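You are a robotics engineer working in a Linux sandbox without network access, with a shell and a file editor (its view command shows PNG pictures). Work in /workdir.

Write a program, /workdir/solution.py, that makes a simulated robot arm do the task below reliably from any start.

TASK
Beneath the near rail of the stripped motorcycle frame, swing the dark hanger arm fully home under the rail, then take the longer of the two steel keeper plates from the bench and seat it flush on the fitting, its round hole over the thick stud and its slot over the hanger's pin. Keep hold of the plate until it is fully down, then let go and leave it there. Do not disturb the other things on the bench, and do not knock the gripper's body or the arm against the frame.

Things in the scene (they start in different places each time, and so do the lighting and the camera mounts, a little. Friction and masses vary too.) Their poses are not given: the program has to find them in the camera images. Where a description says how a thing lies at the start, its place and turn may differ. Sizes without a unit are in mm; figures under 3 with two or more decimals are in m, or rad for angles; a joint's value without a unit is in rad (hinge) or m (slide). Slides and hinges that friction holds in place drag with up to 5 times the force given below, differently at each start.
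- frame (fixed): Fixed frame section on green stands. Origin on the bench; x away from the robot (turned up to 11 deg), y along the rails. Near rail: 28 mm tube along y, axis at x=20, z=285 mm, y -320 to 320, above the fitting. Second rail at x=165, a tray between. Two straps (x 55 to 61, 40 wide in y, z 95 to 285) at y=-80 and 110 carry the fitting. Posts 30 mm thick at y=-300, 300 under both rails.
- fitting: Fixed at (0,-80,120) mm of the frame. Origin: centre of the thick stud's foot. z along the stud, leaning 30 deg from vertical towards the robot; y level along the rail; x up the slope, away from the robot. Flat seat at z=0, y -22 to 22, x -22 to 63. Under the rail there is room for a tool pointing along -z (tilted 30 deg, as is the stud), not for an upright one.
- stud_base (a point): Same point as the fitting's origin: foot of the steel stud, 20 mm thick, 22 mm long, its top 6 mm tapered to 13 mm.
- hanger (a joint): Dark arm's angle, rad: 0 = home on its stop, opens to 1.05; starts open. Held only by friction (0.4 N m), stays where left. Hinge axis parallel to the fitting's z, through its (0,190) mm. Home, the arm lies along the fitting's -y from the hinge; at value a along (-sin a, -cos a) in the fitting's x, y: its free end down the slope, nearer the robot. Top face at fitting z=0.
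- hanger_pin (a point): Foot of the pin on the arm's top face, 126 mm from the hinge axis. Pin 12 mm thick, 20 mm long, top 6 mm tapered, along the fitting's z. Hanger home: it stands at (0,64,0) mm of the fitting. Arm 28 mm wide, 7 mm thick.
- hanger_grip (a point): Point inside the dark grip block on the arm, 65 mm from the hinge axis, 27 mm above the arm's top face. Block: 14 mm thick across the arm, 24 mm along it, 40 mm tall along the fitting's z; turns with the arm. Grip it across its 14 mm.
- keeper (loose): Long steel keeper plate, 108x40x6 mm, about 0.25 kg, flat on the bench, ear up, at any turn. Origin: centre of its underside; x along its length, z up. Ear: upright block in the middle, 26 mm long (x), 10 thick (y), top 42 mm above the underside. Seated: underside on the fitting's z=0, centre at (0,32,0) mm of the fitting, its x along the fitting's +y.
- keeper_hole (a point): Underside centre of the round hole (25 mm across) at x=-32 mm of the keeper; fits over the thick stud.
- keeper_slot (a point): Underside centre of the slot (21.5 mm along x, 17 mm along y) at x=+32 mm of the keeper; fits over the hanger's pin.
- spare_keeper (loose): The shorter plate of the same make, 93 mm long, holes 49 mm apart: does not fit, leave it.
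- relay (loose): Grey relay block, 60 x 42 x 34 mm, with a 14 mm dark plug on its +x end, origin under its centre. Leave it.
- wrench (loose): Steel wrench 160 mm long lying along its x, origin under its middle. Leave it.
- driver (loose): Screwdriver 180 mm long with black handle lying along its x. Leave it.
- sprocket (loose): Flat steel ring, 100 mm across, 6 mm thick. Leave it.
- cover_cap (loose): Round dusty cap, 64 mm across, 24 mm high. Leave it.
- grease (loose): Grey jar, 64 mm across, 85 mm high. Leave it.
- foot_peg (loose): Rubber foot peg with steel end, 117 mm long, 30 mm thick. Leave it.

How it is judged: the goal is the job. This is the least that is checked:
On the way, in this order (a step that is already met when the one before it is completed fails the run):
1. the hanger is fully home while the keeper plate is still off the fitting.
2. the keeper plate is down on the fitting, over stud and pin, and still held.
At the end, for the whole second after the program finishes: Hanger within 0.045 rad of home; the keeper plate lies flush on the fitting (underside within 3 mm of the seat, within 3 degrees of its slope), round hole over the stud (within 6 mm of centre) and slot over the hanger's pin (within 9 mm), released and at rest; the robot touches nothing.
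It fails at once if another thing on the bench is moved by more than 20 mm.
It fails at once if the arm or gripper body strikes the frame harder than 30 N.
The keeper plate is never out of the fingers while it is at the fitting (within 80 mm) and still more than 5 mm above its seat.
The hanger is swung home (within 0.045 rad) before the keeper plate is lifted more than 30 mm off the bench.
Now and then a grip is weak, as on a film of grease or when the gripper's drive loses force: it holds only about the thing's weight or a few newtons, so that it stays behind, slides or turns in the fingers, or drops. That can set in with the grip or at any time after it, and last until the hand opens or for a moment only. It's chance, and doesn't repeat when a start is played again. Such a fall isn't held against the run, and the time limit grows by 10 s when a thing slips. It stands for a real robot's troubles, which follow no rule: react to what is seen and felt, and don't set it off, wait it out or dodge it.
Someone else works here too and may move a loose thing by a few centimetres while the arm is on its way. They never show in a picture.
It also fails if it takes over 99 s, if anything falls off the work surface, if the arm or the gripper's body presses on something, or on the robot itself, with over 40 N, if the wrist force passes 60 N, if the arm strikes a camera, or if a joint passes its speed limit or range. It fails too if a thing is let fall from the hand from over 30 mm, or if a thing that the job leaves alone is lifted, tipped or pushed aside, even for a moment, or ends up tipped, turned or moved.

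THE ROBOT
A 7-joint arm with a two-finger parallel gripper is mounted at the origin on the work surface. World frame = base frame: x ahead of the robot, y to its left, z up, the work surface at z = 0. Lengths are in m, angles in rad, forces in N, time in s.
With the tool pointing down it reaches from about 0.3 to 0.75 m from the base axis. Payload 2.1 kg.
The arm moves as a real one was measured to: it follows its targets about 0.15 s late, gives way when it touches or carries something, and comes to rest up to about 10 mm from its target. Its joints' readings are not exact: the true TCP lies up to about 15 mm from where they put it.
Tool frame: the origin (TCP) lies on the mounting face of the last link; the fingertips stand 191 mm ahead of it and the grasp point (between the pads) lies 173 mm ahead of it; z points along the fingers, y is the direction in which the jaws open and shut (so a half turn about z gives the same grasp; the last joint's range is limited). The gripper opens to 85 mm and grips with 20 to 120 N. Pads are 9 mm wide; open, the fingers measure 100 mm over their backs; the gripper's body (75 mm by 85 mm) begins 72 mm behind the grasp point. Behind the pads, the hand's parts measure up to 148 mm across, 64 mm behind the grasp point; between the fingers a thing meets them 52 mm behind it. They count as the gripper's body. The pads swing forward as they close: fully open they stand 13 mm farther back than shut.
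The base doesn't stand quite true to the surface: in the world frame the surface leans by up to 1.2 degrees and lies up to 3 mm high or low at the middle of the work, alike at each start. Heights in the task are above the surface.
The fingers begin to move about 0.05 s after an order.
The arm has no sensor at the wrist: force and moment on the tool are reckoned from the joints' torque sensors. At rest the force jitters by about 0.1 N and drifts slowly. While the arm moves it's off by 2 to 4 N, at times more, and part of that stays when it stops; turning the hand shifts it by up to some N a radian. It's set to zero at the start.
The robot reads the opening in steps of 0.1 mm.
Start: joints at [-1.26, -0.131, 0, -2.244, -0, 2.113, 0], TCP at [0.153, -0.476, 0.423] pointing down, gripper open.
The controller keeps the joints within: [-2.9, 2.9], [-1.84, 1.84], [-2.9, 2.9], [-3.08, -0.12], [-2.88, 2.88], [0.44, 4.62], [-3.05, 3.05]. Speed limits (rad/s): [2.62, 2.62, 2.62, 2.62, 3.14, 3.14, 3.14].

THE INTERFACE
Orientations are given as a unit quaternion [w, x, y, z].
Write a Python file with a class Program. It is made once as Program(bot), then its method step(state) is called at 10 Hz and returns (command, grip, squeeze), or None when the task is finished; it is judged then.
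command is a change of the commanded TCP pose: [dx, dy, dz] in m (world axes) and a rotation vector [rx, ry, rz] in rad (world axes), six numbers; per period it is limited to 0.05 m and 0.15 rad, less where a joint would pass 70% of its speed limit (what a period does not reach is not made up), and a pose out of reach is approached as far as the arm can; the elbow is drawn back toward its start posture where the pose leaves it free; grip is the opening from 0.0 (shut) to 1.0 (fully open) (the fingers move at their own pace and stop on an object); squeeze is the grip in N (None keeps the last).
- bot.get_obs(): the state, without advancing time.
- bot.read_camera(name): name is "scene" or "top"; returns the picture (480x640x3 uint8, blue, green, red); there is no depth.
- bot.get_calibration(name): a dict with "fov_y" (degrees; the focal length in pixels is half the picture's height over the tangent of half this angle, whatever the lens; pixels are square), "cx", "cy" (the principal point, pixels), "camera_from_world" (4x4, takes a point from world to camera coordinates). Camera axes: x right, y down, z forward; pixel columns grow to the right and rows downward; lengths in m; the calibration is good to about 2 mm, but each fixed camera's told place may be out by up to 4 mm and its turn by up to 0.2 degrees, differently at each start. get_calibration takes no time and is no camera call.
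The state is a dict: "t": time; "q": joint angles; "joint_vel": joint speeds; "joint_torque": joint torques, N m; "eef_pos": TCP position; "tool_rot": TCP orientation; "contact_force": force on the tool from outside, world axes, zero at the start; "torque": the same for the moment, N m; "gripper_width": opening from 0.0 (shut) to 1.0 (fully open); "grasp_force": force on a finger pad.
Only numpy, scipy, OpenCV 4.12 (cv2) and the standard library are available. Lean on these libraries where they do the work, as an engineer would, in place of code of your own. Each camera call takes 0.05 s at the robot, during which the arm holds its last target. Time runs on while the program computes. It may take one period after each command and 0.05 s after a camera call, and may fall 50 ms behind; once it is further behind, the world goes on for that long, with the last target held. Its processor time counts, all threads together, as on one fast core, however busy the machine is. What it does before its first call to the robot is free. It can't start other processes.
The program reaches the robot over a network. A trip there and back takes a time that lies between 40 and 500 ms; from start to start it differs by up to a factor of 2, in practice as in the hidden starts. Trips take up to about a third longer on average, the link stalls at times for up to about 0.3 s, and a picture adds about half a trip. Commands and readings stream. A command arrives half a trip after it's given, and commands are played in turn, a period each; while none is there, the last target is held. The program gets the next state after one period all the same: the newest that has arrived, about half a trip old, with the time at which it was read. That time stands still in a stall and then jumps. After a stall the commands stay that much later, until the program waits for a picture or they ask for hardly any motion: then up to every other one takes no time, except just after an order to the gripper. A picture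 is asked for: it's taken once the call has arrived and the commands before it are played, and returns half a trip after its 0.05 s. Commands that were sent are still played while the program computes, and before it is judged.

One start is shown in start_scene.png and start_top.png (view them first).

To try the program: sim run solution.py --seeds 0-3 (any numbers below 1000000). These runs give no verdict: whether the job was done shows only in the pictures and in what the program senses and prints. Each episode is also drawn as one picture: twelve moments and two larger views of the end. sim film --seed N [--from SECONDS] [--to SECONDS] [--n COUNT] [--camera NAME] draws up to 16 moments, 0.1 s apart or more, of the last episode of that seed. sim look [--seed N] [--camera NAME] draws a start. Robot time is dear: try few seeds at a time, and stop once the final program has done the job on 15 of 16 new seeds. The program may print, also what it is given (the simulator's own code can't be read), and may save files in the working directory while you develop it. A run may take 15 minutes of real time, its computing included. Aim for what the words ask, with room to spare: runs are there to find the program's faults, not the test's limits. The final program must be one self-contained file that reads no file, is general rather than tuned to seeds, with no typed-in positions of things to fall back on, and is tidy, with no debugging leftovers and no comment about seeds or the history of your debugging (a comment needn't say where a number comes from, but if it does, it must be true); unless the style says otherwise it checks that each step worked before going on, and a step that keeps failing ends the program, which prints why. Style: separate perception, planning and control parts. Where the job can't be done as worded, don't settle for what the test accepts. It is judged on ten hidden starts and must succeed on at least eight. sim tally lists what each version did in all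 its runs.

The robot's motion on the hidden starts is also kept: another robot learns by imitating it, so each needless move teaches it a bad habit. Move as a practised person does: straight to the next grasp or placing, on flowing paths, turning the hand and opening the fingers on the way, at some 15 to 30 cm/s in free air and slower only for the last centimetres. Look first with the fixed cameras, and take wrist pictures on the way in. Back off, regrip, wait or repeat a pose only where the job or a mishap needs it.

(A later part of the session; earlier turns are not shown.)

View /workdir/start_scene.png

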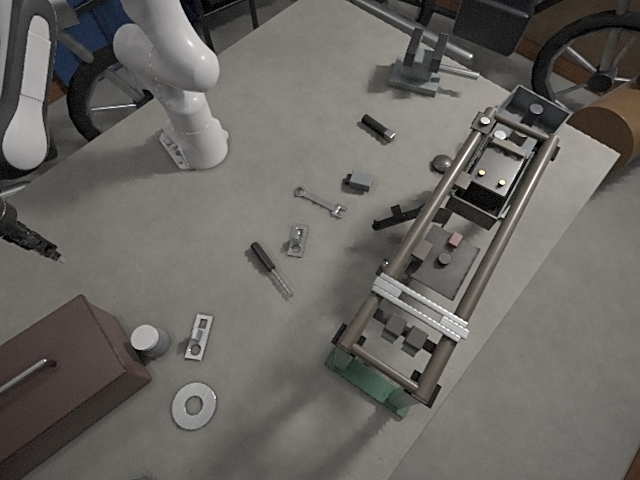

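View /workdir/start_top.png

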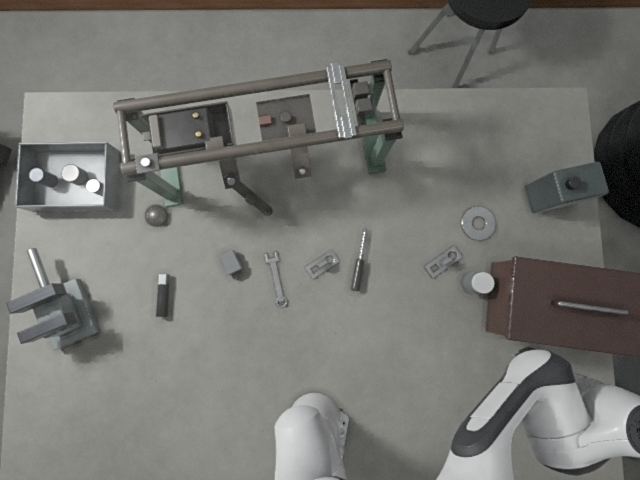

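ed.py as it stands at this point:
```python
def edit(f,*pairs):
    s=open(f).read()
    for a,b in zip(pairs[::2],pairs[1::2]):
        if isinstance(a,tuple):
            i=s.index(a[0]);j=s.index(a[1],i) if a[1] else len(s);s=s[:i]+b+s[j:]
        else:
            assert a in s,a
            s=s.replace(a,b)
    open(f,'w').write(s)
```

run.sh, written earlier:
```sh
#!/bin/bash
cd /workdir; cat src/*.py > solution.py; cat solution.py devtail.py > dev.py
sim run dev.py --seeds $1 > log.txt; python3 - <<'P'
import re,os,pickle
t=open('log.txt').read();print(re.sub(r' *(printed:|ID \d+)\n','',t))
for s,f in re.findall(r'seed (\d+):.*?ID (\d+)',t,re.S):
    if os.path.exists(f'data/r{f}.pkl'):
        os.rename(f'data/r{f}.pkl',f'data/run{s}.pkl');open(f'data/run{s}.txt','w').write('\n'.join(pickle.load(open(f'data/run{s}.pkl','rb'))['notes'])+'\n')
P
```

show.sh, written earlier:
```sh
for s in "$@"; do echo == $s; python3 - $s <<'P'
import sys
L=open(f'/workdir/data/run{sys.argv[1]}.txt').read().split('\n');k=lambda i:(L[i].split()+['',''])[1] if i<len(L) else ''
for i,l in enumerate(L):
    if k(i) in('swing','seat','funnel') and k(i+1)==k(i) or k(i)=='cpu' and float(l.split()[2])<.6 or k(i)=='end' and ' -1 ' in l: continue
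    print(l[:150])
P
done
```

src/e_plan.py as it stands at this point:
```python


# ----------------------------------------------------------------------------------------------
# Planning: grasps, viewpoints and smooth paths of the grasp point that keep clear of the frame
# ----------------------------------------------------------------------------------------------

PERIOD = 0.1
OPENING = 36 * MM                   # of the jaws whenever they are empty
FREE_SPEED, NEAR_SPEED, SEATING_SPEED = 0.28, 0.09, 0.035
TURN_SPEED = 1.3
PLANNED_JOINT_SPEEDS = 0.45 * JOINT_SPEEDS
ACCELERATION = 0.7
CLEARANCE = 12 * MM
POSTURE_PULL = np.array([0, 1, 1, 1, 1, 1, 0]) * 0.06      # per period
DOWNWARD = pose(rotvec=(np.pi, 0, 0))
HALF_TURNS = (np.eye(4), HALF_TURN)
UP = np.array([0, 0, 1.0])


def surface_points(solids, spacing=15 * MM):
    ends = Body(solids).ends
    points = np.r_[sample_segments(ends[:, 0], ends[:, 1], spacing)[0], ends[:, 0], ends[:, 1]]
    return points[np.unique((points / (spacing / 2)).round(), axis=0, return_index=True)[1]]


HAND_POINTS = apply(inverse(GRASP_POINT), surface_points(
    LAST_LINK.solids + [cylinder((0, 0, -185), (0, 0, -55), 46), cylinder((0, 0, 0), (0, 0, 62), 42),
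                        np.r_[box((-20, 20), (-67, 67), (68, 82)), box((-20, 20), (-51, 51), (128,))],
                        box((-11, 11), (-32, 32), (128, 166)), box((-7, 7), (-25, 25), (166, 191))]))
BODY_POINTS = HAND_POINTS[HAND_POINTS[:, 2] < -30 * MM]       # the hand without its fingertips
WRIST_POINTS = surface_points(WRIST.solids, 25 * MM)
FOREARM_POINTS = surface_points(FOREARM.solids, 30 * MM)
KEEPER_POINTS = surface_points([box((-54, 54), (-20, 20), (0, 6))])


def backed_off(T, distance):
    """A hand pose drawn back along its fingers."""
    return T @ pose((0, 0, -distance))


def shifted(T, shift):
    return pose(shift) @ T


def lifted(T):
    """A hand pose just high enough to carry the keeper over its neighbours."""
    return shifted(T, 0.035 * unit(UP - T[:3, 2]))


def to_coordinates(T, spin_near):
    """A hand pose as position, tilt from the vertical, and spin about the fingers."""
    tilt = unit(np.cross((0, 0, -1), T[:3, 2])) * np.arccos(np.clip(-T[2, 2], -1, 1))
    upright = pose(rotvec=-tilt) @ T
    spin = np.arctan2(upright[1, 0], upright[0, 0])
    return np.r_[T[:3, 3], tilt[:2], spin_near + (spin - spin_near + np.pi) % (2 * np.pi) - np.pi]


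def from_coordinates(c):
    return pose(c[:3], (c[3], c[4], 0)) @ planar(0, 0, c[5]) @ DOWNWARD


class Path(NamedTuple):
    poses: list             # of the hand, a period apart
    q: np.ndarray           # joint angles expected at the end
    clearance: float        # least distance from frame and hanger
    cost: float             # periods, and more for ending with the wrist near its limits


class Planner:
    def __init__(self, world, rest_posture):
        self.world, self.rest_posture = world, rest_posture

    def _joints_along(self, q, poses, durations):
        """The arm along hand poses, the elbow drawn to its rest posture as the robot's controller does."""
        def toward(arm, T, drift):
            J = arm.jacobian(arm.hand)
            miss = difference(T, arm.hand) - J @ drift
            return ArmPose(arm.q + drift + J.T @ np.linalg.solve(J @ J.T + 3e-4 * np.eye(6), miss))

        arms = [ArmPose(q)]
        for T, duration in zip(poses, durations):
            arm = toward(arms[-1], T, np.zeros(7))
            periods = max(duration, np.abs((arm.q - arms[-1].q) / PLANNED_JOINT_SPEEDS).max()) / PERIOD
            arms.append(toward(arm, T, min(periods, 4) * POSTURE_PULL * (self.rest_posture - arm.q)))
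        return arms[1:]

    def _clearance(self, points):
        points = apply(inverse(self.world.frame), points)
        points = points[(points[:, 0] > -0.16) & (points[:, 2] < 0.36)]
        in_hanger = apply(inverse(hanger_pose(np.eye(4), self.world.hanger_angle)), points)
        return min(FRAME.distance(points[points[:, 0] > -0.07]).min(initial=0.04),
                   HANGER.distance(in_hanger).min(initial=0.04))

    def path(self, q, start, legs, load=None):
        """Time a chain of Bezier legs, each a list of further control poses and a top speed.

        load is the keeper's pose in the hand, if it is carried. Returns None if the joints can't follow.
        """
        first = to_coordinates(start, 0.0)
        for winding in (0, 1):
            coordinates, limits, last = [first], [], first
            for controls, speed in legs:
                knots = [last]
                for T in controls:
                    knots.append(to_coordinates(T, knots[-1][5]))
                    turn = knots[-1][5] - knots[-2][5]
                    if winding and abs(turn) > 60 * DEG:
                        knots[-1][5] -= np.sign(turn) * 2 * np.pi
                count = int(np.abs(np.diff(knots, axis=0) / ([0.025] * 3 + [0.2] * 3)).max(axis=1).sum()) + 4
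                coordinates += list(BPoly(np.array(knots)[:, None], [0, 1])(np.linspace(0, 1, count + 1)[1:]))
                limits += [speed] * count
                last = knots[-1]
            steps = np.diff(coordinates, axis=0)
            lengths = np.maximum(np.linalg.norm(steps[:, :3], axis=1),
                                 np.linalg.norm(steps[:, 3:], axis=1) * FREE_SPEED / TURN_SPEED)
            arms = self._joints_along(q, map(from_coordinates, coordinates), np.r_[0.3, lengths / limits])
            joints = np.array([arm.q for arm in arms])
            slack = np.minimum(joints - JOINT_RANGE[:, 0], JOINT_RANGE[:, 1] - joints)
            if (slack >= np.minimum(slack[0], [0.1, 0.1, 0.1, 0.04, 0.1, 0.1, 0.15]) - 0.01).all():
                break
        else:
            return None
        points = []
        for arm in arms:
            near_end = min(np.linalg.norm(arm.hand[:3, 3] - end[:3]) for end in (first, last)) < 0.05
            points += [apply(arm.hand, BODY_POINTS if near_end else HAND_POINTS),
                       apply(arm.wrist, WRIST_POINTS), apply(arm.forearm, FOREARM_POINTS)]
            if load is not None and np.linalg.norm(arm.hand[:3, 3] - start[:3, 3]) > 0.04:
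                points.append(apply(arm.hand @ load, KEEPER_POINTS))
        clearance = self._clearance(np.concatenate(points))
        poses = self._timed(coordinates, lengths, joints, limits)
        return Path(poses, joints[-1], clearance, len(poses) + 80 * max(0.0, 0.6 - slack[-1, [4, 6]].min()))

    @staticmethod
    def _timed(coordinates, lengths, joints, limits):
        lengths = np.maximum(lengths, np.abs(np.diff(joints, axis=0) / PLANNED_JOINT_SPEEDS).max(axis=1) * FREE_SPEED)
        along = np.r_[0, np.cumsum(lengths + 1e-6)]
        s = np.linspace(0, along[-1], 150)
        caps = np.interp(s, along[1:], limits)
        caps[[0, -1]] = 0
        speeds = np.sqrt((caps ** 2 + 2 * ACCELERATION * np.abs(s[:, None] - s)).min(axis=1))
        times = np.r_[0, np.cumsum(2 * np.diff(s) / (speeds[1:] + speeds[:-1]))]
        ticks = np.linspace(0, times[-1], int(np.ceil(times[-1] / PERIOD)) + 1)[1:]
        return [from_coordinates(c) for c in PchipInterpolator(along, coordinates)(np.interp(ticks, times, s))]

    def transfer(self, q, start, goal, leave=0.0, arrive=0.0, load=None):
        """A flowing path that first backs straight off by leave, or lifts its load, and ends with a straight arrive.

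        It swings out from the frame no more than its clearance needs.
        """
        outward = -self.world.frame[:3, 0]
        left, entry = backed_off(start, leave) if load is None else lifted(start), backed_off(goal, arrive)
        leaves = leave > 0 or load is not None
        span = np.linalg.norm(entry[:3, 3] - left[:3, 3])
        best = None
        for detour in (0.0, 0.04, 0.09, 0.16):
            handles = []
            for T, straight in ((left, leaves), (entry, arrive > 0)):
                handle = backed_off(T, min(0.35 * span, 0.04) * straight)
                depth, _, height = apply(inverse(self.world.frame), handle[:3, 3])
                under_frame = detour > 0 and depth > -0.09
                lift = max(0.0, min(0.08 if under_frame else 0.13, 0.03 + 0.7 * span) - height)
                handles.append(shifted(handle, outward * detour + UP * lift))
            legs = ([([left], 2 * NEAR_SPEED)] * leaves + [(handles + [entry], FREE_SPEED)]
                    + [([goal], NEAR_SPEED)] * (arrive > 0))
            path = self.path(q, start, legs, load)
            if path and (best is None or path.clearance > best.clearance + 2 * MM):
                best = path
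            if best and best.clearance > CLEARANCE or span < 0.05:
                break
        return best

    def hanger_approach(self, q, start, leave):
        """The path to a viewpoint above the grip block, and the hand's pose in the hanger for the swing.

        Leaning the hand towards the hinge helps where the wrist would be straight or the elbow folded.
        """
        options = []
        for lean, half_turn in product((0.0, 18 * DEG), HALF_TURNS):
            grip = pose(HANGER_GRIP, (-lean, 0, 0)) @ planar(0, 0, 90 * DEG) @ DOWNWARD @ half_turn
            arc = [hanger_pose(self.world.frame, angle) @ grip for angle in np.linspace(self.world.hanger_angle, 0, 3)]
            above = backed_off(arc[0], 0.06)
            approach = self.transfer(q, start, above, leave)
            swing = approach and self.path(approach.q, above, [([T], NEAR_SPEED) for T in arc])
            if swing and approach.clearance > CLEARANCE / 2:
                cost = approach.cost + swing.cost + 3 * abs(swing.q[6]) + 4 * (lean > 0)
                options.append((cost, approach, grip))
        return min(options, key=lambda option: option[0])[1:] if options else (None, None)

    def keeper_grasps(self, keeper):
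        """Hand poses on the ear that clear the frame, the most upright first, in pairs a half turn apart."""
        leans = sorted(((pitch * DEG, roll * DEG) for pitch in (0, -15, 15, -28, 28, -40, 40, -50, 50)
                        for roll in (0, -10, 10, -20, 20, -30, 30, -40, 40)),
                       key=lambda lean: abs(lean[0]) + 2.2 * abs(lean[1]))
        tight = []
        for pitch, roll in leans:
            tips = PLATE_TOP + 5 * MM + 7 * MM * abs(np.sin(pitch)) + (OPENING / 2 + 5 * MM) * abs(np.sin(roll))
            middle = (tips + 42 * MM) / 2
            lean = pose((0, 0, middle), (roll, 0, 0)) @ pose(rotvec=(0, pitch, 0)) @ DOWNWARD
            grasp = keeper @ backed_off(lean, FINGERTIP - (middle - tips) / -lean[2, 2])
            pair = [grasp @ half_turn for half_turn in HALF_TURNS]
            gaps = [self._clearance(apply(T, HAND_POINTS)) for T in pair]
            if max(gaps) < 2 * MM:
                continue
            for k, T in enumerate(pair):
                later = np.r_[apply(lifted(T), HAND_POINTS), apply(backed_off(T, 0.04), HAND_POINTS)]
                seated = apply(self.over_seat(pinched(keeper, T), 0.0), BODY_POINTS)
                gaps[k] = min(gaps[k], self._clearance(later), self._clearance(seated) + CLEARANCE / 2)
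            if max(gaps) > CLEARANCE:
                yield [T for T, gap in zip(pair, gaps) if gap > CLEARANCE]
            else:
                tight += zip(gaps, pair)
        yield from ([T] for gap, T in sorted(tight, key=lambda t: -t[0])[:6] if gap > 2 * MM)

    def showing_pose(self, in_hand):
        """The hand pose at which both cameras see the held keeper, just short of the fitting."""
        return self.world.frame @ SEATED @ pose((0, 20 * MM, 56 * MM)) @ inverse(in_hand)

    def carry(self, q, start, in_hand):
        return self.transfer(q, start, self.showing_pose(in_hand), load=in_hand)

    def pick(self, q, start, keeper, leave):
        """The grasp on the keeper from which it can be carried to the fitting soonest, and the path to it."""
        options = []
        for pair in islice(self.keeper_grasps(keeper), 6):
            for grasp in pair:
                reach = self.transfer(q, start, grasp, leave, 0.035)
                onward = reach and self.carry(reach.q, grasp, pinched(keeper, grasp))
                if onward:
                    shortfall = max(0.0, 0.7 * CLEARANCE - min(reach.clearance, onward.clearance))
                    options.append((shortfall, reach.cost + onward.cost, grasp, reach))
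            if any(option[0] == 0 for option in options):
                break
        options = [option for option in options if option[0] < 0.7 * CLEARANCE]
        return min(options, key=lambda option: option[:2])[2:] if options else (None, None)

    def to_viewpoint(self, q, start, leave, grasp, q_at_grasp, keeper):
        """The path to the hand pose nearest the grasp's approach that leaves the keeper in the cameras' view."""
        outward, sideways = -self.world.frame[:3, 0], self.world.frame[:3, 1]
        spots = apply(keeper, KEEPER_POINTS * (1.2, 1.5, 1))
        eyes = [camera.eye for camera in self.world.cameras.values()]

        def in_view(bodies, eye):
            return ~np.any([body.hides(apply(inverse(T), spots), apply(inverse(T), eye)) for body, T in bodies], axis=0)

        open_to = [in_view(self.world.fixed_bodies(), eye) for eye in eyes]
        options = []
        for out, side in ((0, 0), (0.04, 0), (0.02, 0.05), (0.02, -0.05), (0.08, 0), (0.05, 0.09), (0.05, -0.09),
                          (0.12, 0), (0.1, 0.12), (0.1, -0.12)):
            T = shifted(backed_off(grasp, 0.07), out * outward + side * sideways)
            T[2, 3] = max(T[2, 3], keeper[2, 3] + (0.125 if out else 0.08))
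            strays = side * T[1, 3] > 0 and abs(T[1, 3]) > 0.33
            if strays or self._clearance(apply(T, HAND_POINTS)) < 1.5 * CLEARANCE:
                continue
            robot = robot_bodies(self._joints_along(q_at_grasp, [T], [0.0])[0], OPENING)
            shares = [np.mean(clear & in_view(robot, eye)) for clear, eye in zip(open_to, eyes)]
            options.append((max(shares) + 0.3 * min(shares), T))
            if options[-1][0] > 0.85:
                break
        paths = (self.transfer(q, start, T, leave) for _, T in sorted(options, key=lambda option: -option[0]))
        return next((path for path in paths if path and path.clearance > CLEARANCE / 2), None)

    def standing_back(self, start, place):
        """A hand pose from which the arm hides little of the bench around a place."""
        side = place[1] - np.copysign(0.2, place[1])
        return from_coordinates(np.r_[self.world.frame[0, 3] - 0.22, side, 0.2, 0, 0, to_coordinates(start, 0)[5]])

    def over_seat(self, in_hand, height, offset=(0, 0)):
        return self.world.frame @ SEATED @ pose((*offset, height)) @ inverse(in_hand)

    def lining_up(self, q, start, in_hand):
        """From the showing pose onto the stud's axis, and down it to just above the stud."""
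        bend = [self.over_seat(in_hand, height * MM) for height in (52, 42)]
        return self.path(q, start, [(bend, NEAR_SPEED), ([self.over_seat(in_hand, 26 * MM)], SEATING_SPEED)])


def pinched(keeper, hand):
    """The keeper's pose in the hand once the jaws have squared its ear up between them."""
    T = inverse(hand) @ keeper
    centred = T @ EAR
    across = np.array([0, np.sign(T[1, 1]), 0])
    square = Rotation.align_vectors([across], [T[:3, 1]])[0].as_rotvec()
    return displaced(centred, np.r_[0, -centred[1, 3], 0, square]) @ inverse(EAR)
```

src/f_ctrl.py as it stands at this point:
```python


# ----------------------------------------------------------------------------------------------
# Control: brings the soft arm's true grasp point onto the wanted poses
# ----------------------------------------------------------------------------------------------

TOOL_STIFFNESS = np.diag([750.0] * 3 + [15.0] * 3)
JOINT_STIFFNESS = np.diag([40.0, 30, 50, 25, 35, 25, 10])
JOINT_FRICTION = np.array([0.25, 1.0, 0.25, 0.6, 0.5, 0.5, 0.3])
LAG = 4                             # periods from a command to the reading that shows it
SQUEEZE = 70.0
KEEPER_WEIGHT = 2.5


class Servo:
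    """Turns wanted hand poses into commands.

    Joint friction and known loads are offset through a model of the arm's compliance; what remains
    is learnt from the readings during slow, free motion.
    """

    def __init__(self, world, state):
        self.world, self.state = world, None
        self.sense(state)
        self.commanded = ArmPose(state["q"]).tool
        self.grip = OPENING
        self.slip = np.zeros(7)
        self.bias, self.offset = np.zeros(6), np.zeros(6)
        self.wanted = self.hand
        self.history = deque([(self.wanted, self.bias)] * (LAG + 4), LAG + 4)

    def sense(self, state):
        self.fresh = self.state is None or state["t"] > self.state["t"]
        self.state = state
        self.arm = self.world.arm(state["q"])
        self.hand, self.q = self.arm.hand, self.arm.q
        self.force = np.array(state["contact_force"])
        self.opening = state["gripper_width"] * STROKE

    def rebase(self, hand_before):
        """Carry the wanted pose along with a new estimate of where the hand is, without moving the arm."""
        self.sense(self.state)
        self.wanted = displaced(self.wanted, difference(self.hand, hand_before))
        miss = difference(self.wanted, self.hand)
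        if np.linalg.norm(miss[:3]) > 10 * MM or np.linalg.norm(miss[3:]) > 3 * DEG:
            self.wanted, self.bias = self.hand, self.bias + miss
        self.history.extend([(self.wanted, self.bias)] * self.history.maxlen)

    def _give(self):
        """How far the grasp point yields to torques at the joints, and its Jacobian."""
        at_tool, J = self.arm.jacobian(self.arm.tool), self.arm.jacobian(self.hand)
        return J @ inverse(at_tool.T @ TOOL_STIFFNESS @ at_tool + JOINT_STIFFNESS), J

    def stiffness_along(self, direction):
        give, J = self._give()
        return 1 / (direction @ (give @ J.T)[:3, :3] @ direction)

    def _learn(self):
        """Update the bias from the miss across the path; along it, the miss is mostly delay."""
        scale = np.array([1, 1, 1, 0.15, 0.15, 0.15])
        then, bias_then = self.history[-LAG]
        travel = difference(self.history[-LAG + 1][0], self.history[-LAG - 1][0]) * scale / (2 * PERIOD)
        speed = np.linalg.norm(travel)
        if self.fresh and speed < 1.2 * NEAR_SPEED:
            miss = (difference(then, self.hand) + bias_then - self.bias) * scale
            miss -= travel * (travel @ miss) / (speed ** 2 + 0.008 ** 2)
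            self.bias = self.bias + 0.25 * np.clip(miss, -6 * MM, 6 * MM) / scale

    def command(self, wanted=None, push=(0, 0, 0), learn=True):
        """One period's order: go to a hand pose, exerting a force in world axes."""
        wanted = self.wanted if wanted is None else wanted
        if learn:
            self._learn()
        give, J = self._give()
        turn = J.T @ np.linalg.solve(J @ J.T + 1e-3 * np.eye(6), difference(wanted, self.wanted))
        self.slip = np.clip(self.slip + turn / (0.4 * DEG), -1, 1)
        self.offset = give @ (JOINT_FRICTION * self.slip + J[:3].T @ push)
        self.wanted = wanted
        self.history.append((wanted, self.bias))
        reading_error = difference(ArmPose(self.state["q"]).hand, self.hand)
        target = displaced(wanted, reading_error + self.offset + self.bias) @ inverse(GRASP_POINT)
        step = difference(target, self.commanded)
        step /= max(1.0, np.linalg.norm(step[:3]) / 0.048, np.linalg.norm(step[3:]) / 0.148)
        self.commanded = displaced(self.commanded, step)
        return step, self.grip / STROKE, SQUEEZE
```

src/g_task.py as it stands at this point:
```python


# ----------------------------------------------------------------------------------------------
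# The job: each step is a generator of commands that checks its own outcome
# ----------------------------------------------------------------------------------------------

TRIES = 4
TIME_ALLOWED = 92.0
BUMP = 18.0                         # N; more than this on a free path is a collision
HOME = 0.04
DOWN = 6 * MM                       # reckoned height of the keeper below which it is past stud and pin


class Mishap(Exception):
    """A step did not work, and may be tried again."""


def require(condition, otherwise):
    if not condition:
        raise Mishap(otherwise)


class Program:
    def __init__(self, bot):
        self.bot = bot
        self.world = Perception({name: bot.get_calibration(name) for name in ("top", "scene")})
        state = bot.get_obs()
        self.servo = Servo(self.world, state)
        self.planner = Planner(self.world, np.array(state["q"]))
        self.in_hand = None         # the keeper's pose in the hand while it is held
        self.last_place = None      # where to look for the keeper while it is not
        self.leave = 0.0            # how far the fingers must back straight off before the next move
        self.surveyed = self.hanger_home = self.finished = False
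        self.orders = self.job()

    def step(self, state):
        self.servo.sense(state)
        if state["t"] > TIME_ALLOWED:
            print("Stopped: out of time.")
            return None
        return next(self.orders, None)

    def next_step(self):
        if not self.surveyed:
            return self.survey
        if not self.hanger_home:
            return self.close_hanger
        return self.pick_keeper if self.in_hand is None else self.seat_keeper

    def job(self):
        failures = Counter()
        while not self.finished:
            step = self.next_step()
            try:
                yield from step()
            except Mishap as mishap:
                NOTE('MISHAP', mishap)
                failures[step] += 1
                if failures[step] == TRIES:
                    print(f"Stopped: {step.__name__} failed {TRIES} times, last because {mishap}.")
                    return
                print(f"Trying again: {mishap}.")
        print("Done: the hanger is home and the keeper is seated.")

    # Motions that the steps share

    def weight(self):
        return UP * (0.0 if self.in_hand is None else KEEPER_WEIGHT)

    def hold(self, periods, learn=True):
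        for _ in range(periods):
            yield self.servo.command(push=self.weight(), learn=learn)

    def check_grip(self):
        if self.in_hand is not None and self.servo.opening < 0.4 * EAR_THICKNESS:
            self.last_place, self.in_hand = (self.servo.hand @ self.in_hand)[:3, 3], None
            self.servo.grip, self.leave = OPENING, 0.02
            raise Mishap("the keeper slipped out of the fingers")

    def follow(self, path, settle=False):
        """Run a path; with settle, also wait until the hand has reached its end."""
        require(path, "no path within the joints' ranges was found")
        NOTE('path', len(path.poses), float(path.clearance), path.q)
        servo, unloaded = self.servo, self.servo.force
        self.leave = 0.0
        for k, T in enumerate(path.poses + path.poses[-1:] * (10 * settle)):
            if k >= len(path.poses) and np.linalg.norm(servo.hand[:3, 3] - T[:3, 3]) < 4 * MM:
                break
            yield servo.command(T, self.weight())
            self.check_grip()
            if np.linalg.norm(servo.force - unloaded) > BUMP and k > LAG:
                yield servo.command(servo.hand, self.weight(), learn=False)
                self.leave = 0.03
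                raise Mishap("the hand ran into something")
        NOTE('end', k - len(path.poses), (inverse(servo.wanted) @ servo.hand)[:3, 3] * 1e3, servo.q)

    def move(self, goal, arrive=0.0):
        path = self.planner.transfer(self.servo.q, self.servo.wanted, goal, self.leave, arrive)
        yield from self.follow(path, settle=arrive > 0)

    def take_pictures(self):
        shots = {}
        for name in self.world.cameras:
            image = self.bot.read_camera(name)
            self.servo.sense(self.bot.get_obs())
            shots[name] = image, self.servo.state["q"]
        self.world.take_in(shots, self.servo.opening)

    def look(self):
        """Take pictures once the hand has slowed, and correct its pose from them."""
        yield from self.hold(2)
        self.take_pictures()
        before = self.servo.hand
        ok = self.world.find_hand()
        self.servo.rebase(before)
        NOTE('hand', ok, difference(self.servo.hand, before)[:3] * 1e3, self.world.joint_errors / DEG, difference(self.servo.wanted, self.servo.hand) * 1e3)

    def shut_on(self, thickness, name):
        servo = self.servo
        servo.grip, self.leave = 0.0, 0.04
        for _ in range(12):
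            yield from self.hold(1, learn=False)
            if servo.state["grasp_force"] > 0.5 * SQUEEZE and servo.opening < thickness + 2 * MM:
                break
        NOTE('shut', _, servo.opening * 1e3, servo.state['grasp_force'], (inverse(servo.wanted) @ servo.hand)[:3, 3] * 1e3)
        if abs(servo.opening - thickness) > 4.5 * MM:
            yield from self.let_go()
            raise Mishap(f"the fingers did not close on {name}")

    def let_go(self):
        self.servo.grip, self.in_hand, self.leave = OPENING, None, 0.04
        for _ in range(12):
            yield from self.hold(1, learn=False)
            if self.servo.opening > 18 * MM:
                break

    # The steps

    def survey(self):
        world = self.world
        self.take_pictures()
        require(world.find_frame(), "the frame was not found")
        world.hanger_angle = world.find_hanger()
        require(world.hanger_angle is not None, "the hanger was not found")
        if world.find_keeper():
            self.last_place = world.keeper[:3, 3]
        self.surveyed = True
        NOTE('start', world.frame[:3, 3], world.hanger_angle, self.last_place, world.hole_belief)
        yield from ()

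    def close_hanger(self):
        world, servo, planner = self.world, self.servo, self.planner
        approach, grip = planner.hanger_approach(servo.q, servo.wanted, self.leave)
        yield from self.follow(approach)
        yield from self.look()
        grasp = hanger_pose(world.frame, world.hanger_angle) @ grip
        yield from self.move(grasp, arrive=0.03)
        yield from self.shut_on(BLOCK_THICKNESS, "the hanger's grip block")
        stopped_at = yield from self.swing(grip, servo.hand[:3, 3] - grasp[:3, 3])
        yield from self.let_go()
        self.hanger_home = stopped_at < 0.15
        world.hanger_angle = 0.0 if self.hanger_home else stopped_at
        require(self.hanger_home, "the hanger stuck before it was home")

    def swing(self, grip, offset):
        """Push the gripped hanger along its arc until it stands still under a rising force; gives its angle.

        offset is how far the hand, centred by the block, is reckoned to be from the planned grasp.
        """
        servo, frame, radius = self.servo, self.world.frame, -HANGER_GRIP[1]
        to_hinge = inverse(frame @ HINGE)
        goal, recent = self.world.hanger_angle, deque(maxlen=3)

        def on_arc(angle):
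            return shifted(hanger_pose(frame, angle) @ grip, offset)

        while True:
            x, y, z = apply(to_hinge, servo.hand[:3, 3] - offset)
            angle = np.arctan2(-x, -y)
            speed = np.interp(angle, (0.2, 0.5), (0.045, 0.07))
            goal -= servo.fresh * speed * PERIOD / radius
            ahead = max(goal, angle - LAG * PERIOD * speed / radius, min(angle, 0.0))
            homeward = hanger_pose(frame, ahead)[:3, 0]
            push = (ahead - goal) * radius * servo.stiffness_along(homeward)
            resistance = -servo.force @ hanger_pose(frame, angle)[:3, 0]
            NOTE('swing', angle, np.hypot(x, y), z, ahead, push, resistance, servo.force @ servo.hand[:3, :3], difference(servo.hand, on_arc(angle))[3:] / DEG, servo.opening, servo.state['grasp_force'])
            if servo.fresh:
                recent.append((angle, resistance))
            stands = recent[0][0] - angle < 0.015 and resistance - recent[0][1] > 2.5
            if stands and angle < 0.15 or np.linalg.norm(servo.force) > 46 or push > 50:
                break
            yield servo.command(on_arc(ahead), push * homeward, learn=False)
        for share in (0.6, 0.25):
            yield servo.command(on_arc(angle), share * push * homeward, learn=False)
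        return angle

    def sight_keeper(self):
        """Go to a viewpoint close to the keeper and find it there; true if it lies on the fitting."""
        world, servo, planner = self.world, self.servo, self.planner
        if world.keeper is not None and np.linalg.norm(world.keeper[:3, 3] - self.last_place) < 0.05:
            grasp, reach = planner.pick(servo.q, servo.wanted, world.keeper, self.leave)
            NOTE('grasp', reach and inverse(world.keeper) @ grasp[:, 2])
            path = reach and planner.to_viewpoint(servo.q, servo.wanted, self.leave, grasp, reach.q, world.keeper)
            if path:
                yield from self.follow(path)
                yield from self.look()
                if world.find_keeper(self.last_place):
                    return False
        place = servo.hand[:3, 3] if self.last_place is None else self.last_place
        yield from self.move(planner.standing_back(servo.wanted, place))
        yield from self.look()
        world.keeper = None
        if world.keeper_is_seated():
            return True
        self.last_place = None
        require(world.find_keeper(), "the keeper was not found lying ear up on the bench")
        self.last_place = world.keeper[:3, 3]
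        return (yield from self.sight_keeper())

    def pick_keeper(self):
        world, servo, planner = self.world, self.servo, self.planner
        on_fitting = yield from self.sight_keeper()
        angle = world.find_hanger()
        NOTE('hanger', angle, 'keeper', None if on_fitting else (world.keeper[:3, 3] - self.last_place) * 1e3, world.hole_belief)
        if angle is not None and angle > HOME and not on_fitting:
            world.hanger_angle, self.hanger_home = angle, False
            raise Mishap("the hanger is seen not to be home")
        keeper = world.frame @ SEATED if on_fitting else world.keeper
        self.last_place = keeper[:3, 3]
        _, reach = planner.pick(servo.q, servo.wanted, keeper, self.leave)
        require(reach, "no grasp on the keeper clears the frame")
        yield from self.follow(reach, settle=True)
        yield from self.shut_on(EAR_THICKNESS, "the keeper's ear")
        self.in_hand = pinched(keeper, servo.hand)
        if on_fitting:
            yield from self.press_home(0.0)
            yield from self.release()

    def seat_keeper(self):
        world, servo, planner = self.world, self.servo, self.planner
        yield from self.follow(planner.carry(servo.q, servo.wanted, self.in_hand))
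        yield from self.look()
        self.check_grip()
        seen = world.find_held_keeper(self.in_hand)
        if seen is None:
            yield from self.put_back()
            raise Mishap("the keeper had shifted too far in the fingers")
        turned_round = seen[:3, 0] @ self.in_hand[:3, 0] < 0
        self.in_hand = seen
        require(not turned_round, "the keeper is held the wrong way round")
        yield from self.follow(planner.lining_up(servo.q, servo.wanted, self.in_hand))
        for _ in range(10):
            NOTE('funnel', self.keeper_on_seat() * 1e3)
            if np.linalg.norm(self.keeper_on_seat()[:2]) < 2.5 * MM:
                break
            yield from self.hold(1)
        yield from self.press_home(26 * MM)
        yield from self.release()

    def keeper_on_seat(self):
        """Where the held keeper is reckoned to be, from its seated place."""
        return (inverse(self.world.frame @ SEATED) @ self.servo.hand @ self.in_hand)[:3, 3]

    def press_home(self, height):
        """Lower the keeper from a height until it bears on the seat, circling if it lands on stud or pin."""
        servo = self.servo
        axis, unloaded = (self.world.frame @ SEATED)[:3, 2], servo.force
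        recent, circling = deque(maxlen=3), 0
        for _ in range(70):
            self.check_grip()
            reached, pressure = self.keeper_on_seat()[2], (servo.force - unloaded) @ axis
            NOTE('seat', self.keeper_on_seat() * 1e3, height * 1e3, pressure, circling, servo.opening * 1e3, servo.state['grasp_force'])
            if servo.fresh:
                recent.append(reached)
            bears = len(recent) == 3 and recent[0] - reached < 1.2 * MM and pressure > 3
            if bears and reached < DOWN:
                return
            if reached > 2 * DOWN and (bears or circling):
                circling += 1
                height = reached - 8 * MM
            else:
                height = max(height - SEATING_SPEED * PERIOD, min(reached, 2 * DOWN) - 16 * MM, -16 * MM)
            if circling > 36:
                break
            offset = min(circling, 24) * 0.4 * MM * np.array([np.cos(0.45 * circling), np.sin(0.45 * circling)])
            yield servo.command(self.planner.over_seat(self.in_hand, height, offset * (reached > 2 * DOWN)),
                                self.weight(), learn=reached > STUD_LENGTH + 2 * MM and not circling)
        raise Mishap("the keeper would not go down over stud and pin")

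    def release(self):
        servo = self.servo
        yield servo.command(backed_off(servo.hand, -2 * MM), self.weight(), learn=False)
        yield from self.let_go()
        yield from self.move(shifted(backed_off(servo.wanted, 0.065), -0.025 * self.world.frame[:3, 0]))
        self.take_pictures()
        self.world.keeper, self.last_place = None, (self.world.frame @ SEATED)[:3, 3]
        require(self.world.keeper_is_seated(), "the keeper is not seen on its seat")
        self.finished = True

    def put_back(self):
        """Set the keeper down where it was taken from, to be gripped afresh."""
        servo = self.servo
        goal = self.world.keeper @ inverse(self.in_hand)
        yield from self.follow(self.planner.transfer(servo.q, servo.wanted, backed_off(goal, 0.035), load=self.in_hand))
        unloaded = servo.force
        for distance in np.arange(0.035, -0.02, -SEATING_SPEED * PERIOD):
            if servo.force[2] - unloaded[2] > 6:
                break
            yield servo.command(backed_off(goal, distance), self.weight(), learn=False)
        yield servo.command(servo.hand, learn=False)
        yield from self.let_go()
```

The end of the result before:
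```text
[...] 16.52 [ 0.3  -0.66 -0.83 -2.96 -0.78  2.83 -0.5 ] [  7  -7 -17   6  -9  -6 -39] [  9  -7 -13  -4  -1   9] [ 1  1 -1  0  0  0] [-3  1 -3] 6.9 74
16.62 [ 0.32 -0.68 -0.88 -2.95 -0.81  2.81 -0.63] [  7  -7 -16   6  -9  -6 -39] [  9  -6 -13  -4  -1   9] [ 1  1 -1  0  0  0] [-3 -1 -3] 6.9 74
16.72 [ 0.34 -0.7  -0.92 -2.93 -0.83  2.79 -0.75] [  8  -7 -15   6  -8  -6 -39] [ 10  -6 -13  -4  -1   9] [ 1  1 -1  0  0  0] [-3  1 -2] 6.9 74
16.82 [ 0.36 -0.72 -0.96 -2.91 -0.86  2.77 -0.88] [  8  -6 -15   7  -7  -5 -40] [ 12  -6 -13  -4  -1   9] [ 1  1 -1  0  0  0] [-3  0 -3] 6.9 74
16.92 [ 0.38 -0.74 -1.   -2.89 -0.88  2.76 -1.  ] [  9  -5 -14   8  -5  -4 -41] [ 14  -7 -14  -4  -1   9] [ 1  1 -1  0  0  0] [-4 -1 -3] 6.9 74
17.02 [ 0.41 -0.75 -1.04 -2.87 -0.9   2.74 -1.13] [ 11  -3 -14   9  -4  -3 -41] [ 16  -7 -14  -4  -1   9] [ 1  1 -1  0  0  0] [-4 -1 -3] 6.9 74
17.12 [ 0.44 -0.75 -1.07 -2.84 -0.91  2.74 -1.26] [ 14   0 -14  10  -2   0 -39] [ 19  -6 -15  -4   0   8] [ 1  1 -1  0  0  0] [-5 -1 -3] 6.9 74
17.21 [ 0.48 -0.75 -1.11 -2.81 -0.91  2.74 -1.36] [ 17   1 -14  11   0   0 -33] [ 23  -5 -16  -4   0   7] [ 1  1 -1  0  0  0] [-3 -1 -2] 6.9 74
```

```bash
cd /workdir && cat > e1.py <<'E'
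from ed import edit
edit('src/e_plan.py',
"FREE_SPEED, NEAR_SPEED, SEATING_SPEED = 0.28, 0.09, 0.035","FREE_SPEED, NEAR_SPEED, SEATING_SPEED, TOUCH_SPEED = 0.28, 0.09, 0.032, 0.013")
edit('src/f_ctrl.py',
"    def stiffness_along(","""    def speed(self):
        \"\"\"Of the hand, with its turning counted at the fingers' length.\"\"\"
        return np.linalg.norm(self.arm.jacobian(self.hand) @ self.state["joint_vel"] * AT_FINGERS)

    def stiffness_along(""",
"        scale = np.array([1, 1, 1, 0.15, 0.15, 0.15])\n","",
"* scale / (2","* AT_FINGERS / (2","self.bias) * scale","self.bias) * AT_FINGERS","6 * MM) / scale","6 * MM) / AT_FINGERS",
"SQUEEZE = 70.0","AT_FINGERS = np.array([1, 1, 1, 0.15, 0.15, 0.15])      # weighs a turn against a shift\nSQUEEZE = 70.0")
edit('src/g_task.py',
"BUMP = 18.0                         # N; more than this on a free path is a collision","BUMP = 18.0                         # N; a rise of more than this on a free path is a collision",
"servo, unloaded = self.servo, self.servo.force\n        self.leave","servo, limit = self.servo, np.linalg.norm(self.servo.force) + BUMP\n        self.leave",
"if np.linalg.norm(servo.force - unloaded) > BUMP and k > LAG:","if np.linalg.norm(servo.force) > limit and k > LAG:",
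"""        yield from self.hold(2)
        self.take_pictures()
""","""        yield from self.hold(2)
        for _ in range(8):
            if self.servo.speed() < 0.08:
                break
            yield from self.hold(1)
        self.take_pictures()
        NOTE('look', _, self.servo.speed())
""",
("    def shut_on(","    def let_go"),'''    def shut_on(self, thickness, name, pace=OPENING):
        """Close the jaws by pace each period; if the grip feels weak, take it once more."""
        servo = self.servo
        for _ in range(2):
            for _ in range(16):
                servo.grip = max(servo.grip - pace, 0.0)
                yield from self.hold(1, learn=False)
                firm = servo.state["grasp_force"] > 0.5 * SQUEEZE
                if firm and servo.grip == 0 and servo.opening < thickness + 2 * MM:
                    break
            NOTE('shut', _, servo.opening * 1e3, servo.state['grasp_force'], (inverse(servo.wanted) @ servo.hand)[:3, 3] * 1e3, servo.force)
            on_it = abs(servo.opening - thickness) < 4.5 * MM
            if on_it and firm:
                return
            yield from self.let_go()
            require(on_it, f"the fingers did not close on {name}")
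        raise Mishap(f"the grip on {name} stays weak")

''',
("    def sight_keeper(","    def pick_keeper"),'''    def sight_keeper(self):
        """The keeper's pose, found from a viewpoint close to it, or failing that with the arm stood back."""
        world, servo, planner = self.world, self.servo, self.planner
        for _ in range(2):
            if world.keeper is not None and np.linalg.norm(world.keeper[:3, 3] - self.last_place) < 0.05:
                grasp, reach = planner.pick(servo.q, servo.wanted, world.keeper, self.leave)
                NOTE('grasp', reach and inverse(world.keeper) @ grasp[:, 2], (inverse(world.frame) @ world.keeper)[:2, 3])
                path = reach and planner.to_viewpoint(servo.q, servo.wanted, self.leave, grasp, reach.q, world.keeper)
                if path:
                    yield from self.follow(path)
                    yield from self.look()
                    if world.find_keeper(self.last_place):
                        return world.keeper
            place = servo.hand[:3, 3] if self.last_place is None else self.last_place
            yield from self.move(planner.standing_back(servo.wanted, place))
            yield from self.look()
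            world.keeper = self.last_place = None
            if world.keeper_is_seated():
                return world.frame @ SEATED
            require(world.find_keeper(), "the keeper was not found lying ear up on the bench")
            self.last_place = world.keeper[:3, 3]
        return world.keeper

''',
"        on_fitting = yield from self.sight_keeper()\n","        keeper = yield from self.sight_keeper()\n        on_fitting = world.keeper is None\n",
"        keeper = world.frame @ SEATED if on_fitting else world.keeper\n","",
"        _, reach = planner.pick(servo.q, servo.wanted, keeper, self.leave)","        grasp, reach = planner.pick(servo.q, servo.wanted, keeper, self.leave)",
"""        yield from self.shut_on(EAR_THICKNESS, "the keeper's ear")""","""        tips_it = abs(grasp[:3, 1] @ keeper[:3, 2]) > 0.1
        yield from self.shut_on(EAR_THICKNESS, "the keeper's ear", 5 * MM if tips_it else OPENING)""",
("    def press_home(","    def release"),'''    def press_home(self, height):
        """Lower the keeper from a height until it bears on the seat, circling if it lands on stud or pin."""
        servo = self.servo
        axis, unloaded = (self.world.frame @ SEATED)[:3, 2], servo.force
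        recent, circling, bearing = deque(maxlen=3), 0, 0
        for _ in range(90):
            self.check_grip()
            reached, pressure = self.keeper_on_seat()[2], (servo.force - unloaded) @ axis
            NOTE('seat', self.keeper_on_seat() * 1e3, height * 1e3, pressure, circling, servo.opening * 1e3, servo.state['grasp_force'])
            if servo.fresh:
                recent.append(reached)
            bears = len(recent) == 3 and recent[0] - reached < 0.8 * MM and pressure > 4
            bearing += bears
            if bears and reached < DOWN:
                return
            on_top = reached > 2 * DOWN
            if on_top and (bears or circling):
                circling += 1
                height = reached - 8 * MM
            else:
                speed = SEATING_SPEED if height > 10 * MM and not circling else TOUCH_SPEED
                height = max(height - speed * PERIOD, min(reached, 2 * DOWN) - 18 * MM, -20 * MM)
            if circling > 30 or bearing > 8 and not circling:
                break
            offset = on_top * min(circling, 20) * 0.4 * MM * np.array([np.cos(0.5 * circling), np.sin(0.5 * circling)])
            yield servo.command(self.planner.over_seat(self.in_hand, height, offset), self.weight(),
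                                learn=reached > STUD_LENGTH + 2 * MM and not circling)
        self.take_pictures()
        if not self.world.keeper_is_seated():
            clear = self.planner.over_seat(self.in_hand, STUD_LENGTH + 10 * MM)
            yield from self.follow(self.planner.path(servo.q, servo.wanted, [([clear], NEAR_SPEED)]))
            raise Mishap("the keeper would not go down over stud and pin")

''')
E
python3 e1.py; ./run.sh 7,20,21; ./show.sh 7 20 21
```

```text
seed 7: stopped at 21.92 s: the force at the wrist passed 60 N (21.92 s, 1.52 s of it while the program computed)
  peaks (forces smoothed over 0.04 s; joint_speed as a share of its limit): {'wrist_N': 62.3, 'joint_speed': 0.69}
seed 20: ran (22.04 s, 1.38 s of it while the program computed)
  peaks (forces smoothed over 0.04 s; joint_speed as a share of its limit): {'wrist_N': 27.56, 'joint_speed': 0.31}; upsets: ['keeper was moved 26 mm at 1.9 s']
    Done: the hanger is home and the keeper is seated.
seed 21: ran (22.02 s, 1.46 s of it while the program computed)
  peaks (forces smoothed over 0.04 s; joint_speed as a share of its limit): {'wrist_N': 32.12, 'joint_speed': 0.33}
    Done: the hanger is home and the keeper is seated.
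seed 7 drawn, picture: /workdir/pics/film_40_7.png
seed 20 drawn, picture: /workdir/pics/film_40_20.png
seed 21 drawn, picture: /workdir/pics/film_40_21.png
3 run

== 7
0.27 start [ 0.521 -0.085 -0.002] 0.635 [ 0.492  0.091 -0.001] 0.554
0.27 path 23 0.040 [-0.347 -0.409  0.392 -2.886  1.077  2.92   1.116]
0.27 cpu 0.684
3.88 look 0 0.003
3.88 hand True [-5.549  3.93  -1.967] [ 0.577 -0.853 -0.026 -0.83   0.432 -0.554 -0.021] [  3.494  -0.005   4.582   5.357 -13.654  -5.362]
3.88 path 11 0.026 [-0.204 -0.096  0.304 -2.708  1.536  3.095  0.656]
5.31 end 2 [-0.305 -0.081 -2.129] [-0.207 -0.106  0.305 -2.715  1.525  3.088  0.669]
5.71 shut 3 11.928 69.577 [ 0.786 -0.985  0.009] [-1.26  -1.13   1.475]
7.41 swing -0.028 0.065 0.027 -0.028 28.544 24.928 [-2.537 24.996 -8.244] [ 0.632 -0.017 -1.508] 0.012 70.669
7.81 grasp [ 0.     0.342 -0.94   0.   ] [-0.006  0.179]
7.81 path 13 0.016 [-0.244 -0.262  0.564 -2.881  0.459  2.986  1.349]
9.72 look 0 0.001
9.72 hand True [-0.141  0.515 -0.285] [ 0.729 -0.777 -0.122 -0.831  0.501 -0.501 -0.118] [ 6.423 -0.172  1.632  6.64  -5.173  0.539]
9.72 hanger 0.004 keeper [0.154 0.364 0.002] 1.000
9.72 path 20 0.026 [-0.194  0.261  0.188 -2.538 -1.255  3.138  2.708]
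12.65 end 5 [-1.702  0.799 -2.606] [ 0.176  0.234 -0.143 -2.613 -0.876  3.223  2.398]
13.55 shut 8 8.138 49.097 [-1.26  -7.314 -0.002] [-1.532 -0.428  9.504]
13.55 path 35 0.012 [ 0.589 -0.5   -1.116 -2.767 -0.555  2.924 -1.752]
18.00 look 2 0.013
18.00 hand True [-0.159 -6.985  4.801] [-0.529 -1.004  0.775 -0.594  0.616 -0.906 -0.299] [  2.061   0.215   2.477   7.106 -12.287 -19.737]
18.00 held 0.616
18.00 held 0.616 0.552 1.000 [-1.782  0.117  0.833  0.05   0.719  0.533]
18.00 path 15 0.024 [ 0.828 -0.383 -1.277 -2.702 -0.371  3.007 -1.848]
19.64 funnel [-1.543  0.449 30.923]
21.83 seat [ 0.639  1.09  -6.21 ] -12.100 53.279 0 7.469 74.668

== 20
0.33 start [ 0.604  0.008 -0.001] 0.656 [ 0.372 -0.348 -0.003] 0.818
0.33 path 29 0.040 [-0.46  -0.051  0.684 -2.431 -0.54   2.591 -0.193]
0.33 cpu 0.689
4.72 look 1 0.004
4.72 hand True [-3.296 -1.175 -0.661] [ 0.076 -0.348  0.015 -0.305  0.401 -0.407 -0.212] [ -2.429  -3.463   1.73  -19.424   9.101  -2.167]
4.72 path 7 0.024 [-0.283  0.133  0.449 -2.381 -0.804  2.657 -0.009]
5.93 end 4 [-1.463 -0.443  1.943] [-0.244  0.139  0.413 -2.372 -0.782  2.641 -0.027]
6.34 shut 3 12.039 69.749 [1.467 1.967 1.577] [-9.442 -4.052  7.188]
7.84 swing -0.009 0.065 0.028 -0.009 24.840 21.016 [ -5.95  -20.987  -5.642] [-0.506  0.052 -0.934] 0.012 70.033
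8.34 grasp [-0. -0. -1.  0.] [-0.234 -0.354]
8.34 path 24 0.016 [-0.281  0.024 -0.53  -2.435  0.024  2.448 -1.64 ]
11.34 look 0 0.006
11.34 hand True [ 1.587  1.79  -1.003] [ 0.194 -0.15   0.163 -0.218  0.645 -0.475 -0.254] [ -1.093   0.009   1.373   5.798   1.17  -14.357]
11.34 hanger 0.001 keeper [-20.807  16.34    0.171] 1.000
11.34 path 10 0.040 [-0.438  0.265 -0.297 -2.445  0.184  2.685 -1.703]
13.08 end 4 [ 0.77  -2.161 -0.029] [-0.475  0.258 -0.261 -2.452  0.167  2.687 -1.692]
13.47 shut 3 7.469 70.308 [ 1.863  0.364 -0.778] [-2.399 -4.06  -0.619]
13.47 path 20 0.027 [-0.093 -0.104  0.069 -2.639  0.438  3.048 -2.027]
16.06 look 0 0.003
16.06 hand True [-0.56  -1.726 -0.58 ] [-0.03  -0.13   0.208 -0.279  0.601 -0.439 -0.228] [  4.896   1.775   0.253  -2.835 -10.164   0.651]
16.06 held 0.625
16.06 held 0.625 0.705 1.000 [-2.065  0.682 -0.84   0.496 -0.728  0.066]
16.06 path 9 0.022 [-0.089  0.017  0.072 -2.554  0.379  3.098 -1.965]
17.27 funnel [-1.83   0.387 25.524]
19.07 seat [ 1.624 -0.776 -0.953] -6.900 5.435 0 7.580 67.903
19.46 path 8 0.019 [-0.164 -0.178  0.144 -2.678  0.391  3.027 -1.963]
20.65 seated 0.490 [ 2.409  1.547  0.387  0.492 -0.482  0.288]

== 21
0.32 start [ 0.694 -0.025 -0.   ] 0.776 [0.557 0.071 0.   ] 0.742
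0.32 path 30 0.040 [-0.31   0.27   0.508 -2.039 -0.65   2.389  0.042]
0.32 cpu 0.769
4.76 look 0 0.004
4.76 hand True [-2.516  5.805  2.657] [ 0.169 -0.356  0.437  0.008  0.679 -0.605 -0.307] [ -1.247  -2.874   3.125 -15.633   9.205  22.518]
4.76 path 8 0.024 [-0.105  0.373  0.251 -2.018 -0.667  2.506  0.054]
5.96 end 3 [-1.547 -0.794 -0.026] [-0.091  0.37   0.237 -2.02  -0.653  2.504  0.045]
6.36 shut 3 11.928 70.912 [ 1.262  4.318 -0.64 ] [-4.442 -3.057  6.671]
8.16 swing -0.015 0.064 0.028 -0.015 29.956 25.080 [  0.141 -25.082  -2.024] [ 0.194 -0.279 -0.574] 0.012 70.873
8.66 grasp [-0. -0. -1.  0.] [-0.149  0.075]
8.66 path 21 0.014 [ 0.185  0.26  -0.063 -2.174  0.038  2.434  0.563]
11.71 look 2 0.002
11.71 hand True [-1.179  0.838 -0.944] [ 0.102 -0.302  0.612 -0.022  0.584 -0.719 -0.482] [-0.809  0.677  1.128  7.938 -2.804  2.718]
11.71 hanger 0.006 keeper [-0.709  0.395  0.003] 0.995
11.71 path 8 0.040 [ 0.179  0.402 -0.052 -2.182  0.055  2.585  0.56 ]
13.24 end 4 [-2.456  1.336 -1.495] [ 0.173  0.393 -0.046 -2.193  0.049  2.587  0.569]
13.63 shut 3 7.469 70.846 [-0.82  -0.187 -2.777] [0.816 0.798 1.53 ]
13.63 path 17 0.017 [ 0.13   0.105 -0.229 -2.386 -0.001  3.01   1.633]
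15.92 look 0 0.002
15.92 hand True [-0.701 -0.363 -0.324] [ 0.164 -0.351  0.508 -0.102  0.532 -0.764 -0.39 ] [ -1.982  -0.733   4.564  -3.582 -17.637  -6.198]
15.92 held 0.649
15.92 held 0.649 0.811 0.995 [-3.422  0.723 -0.173  0.978  0.295 -1.164]
15.92 path 9 0.024 [ 0.031  0.216 -0.124 -2.291  0.031  3.044  1.588]
17.14 funnel [-0.038  1.932 27.746]
19.04 seat [ 0.097 -0.19  -0.308] -8.200 4.783 0 7.469 70.782
19.44 path 8 0.020 [ 0.015  0.04  -0.116 -2.431 -0.061  3.01   1.664]
20.62 seated 0.478 [ 0.724  1.783  1.394  0.606 -0.429  0.14 ]
```

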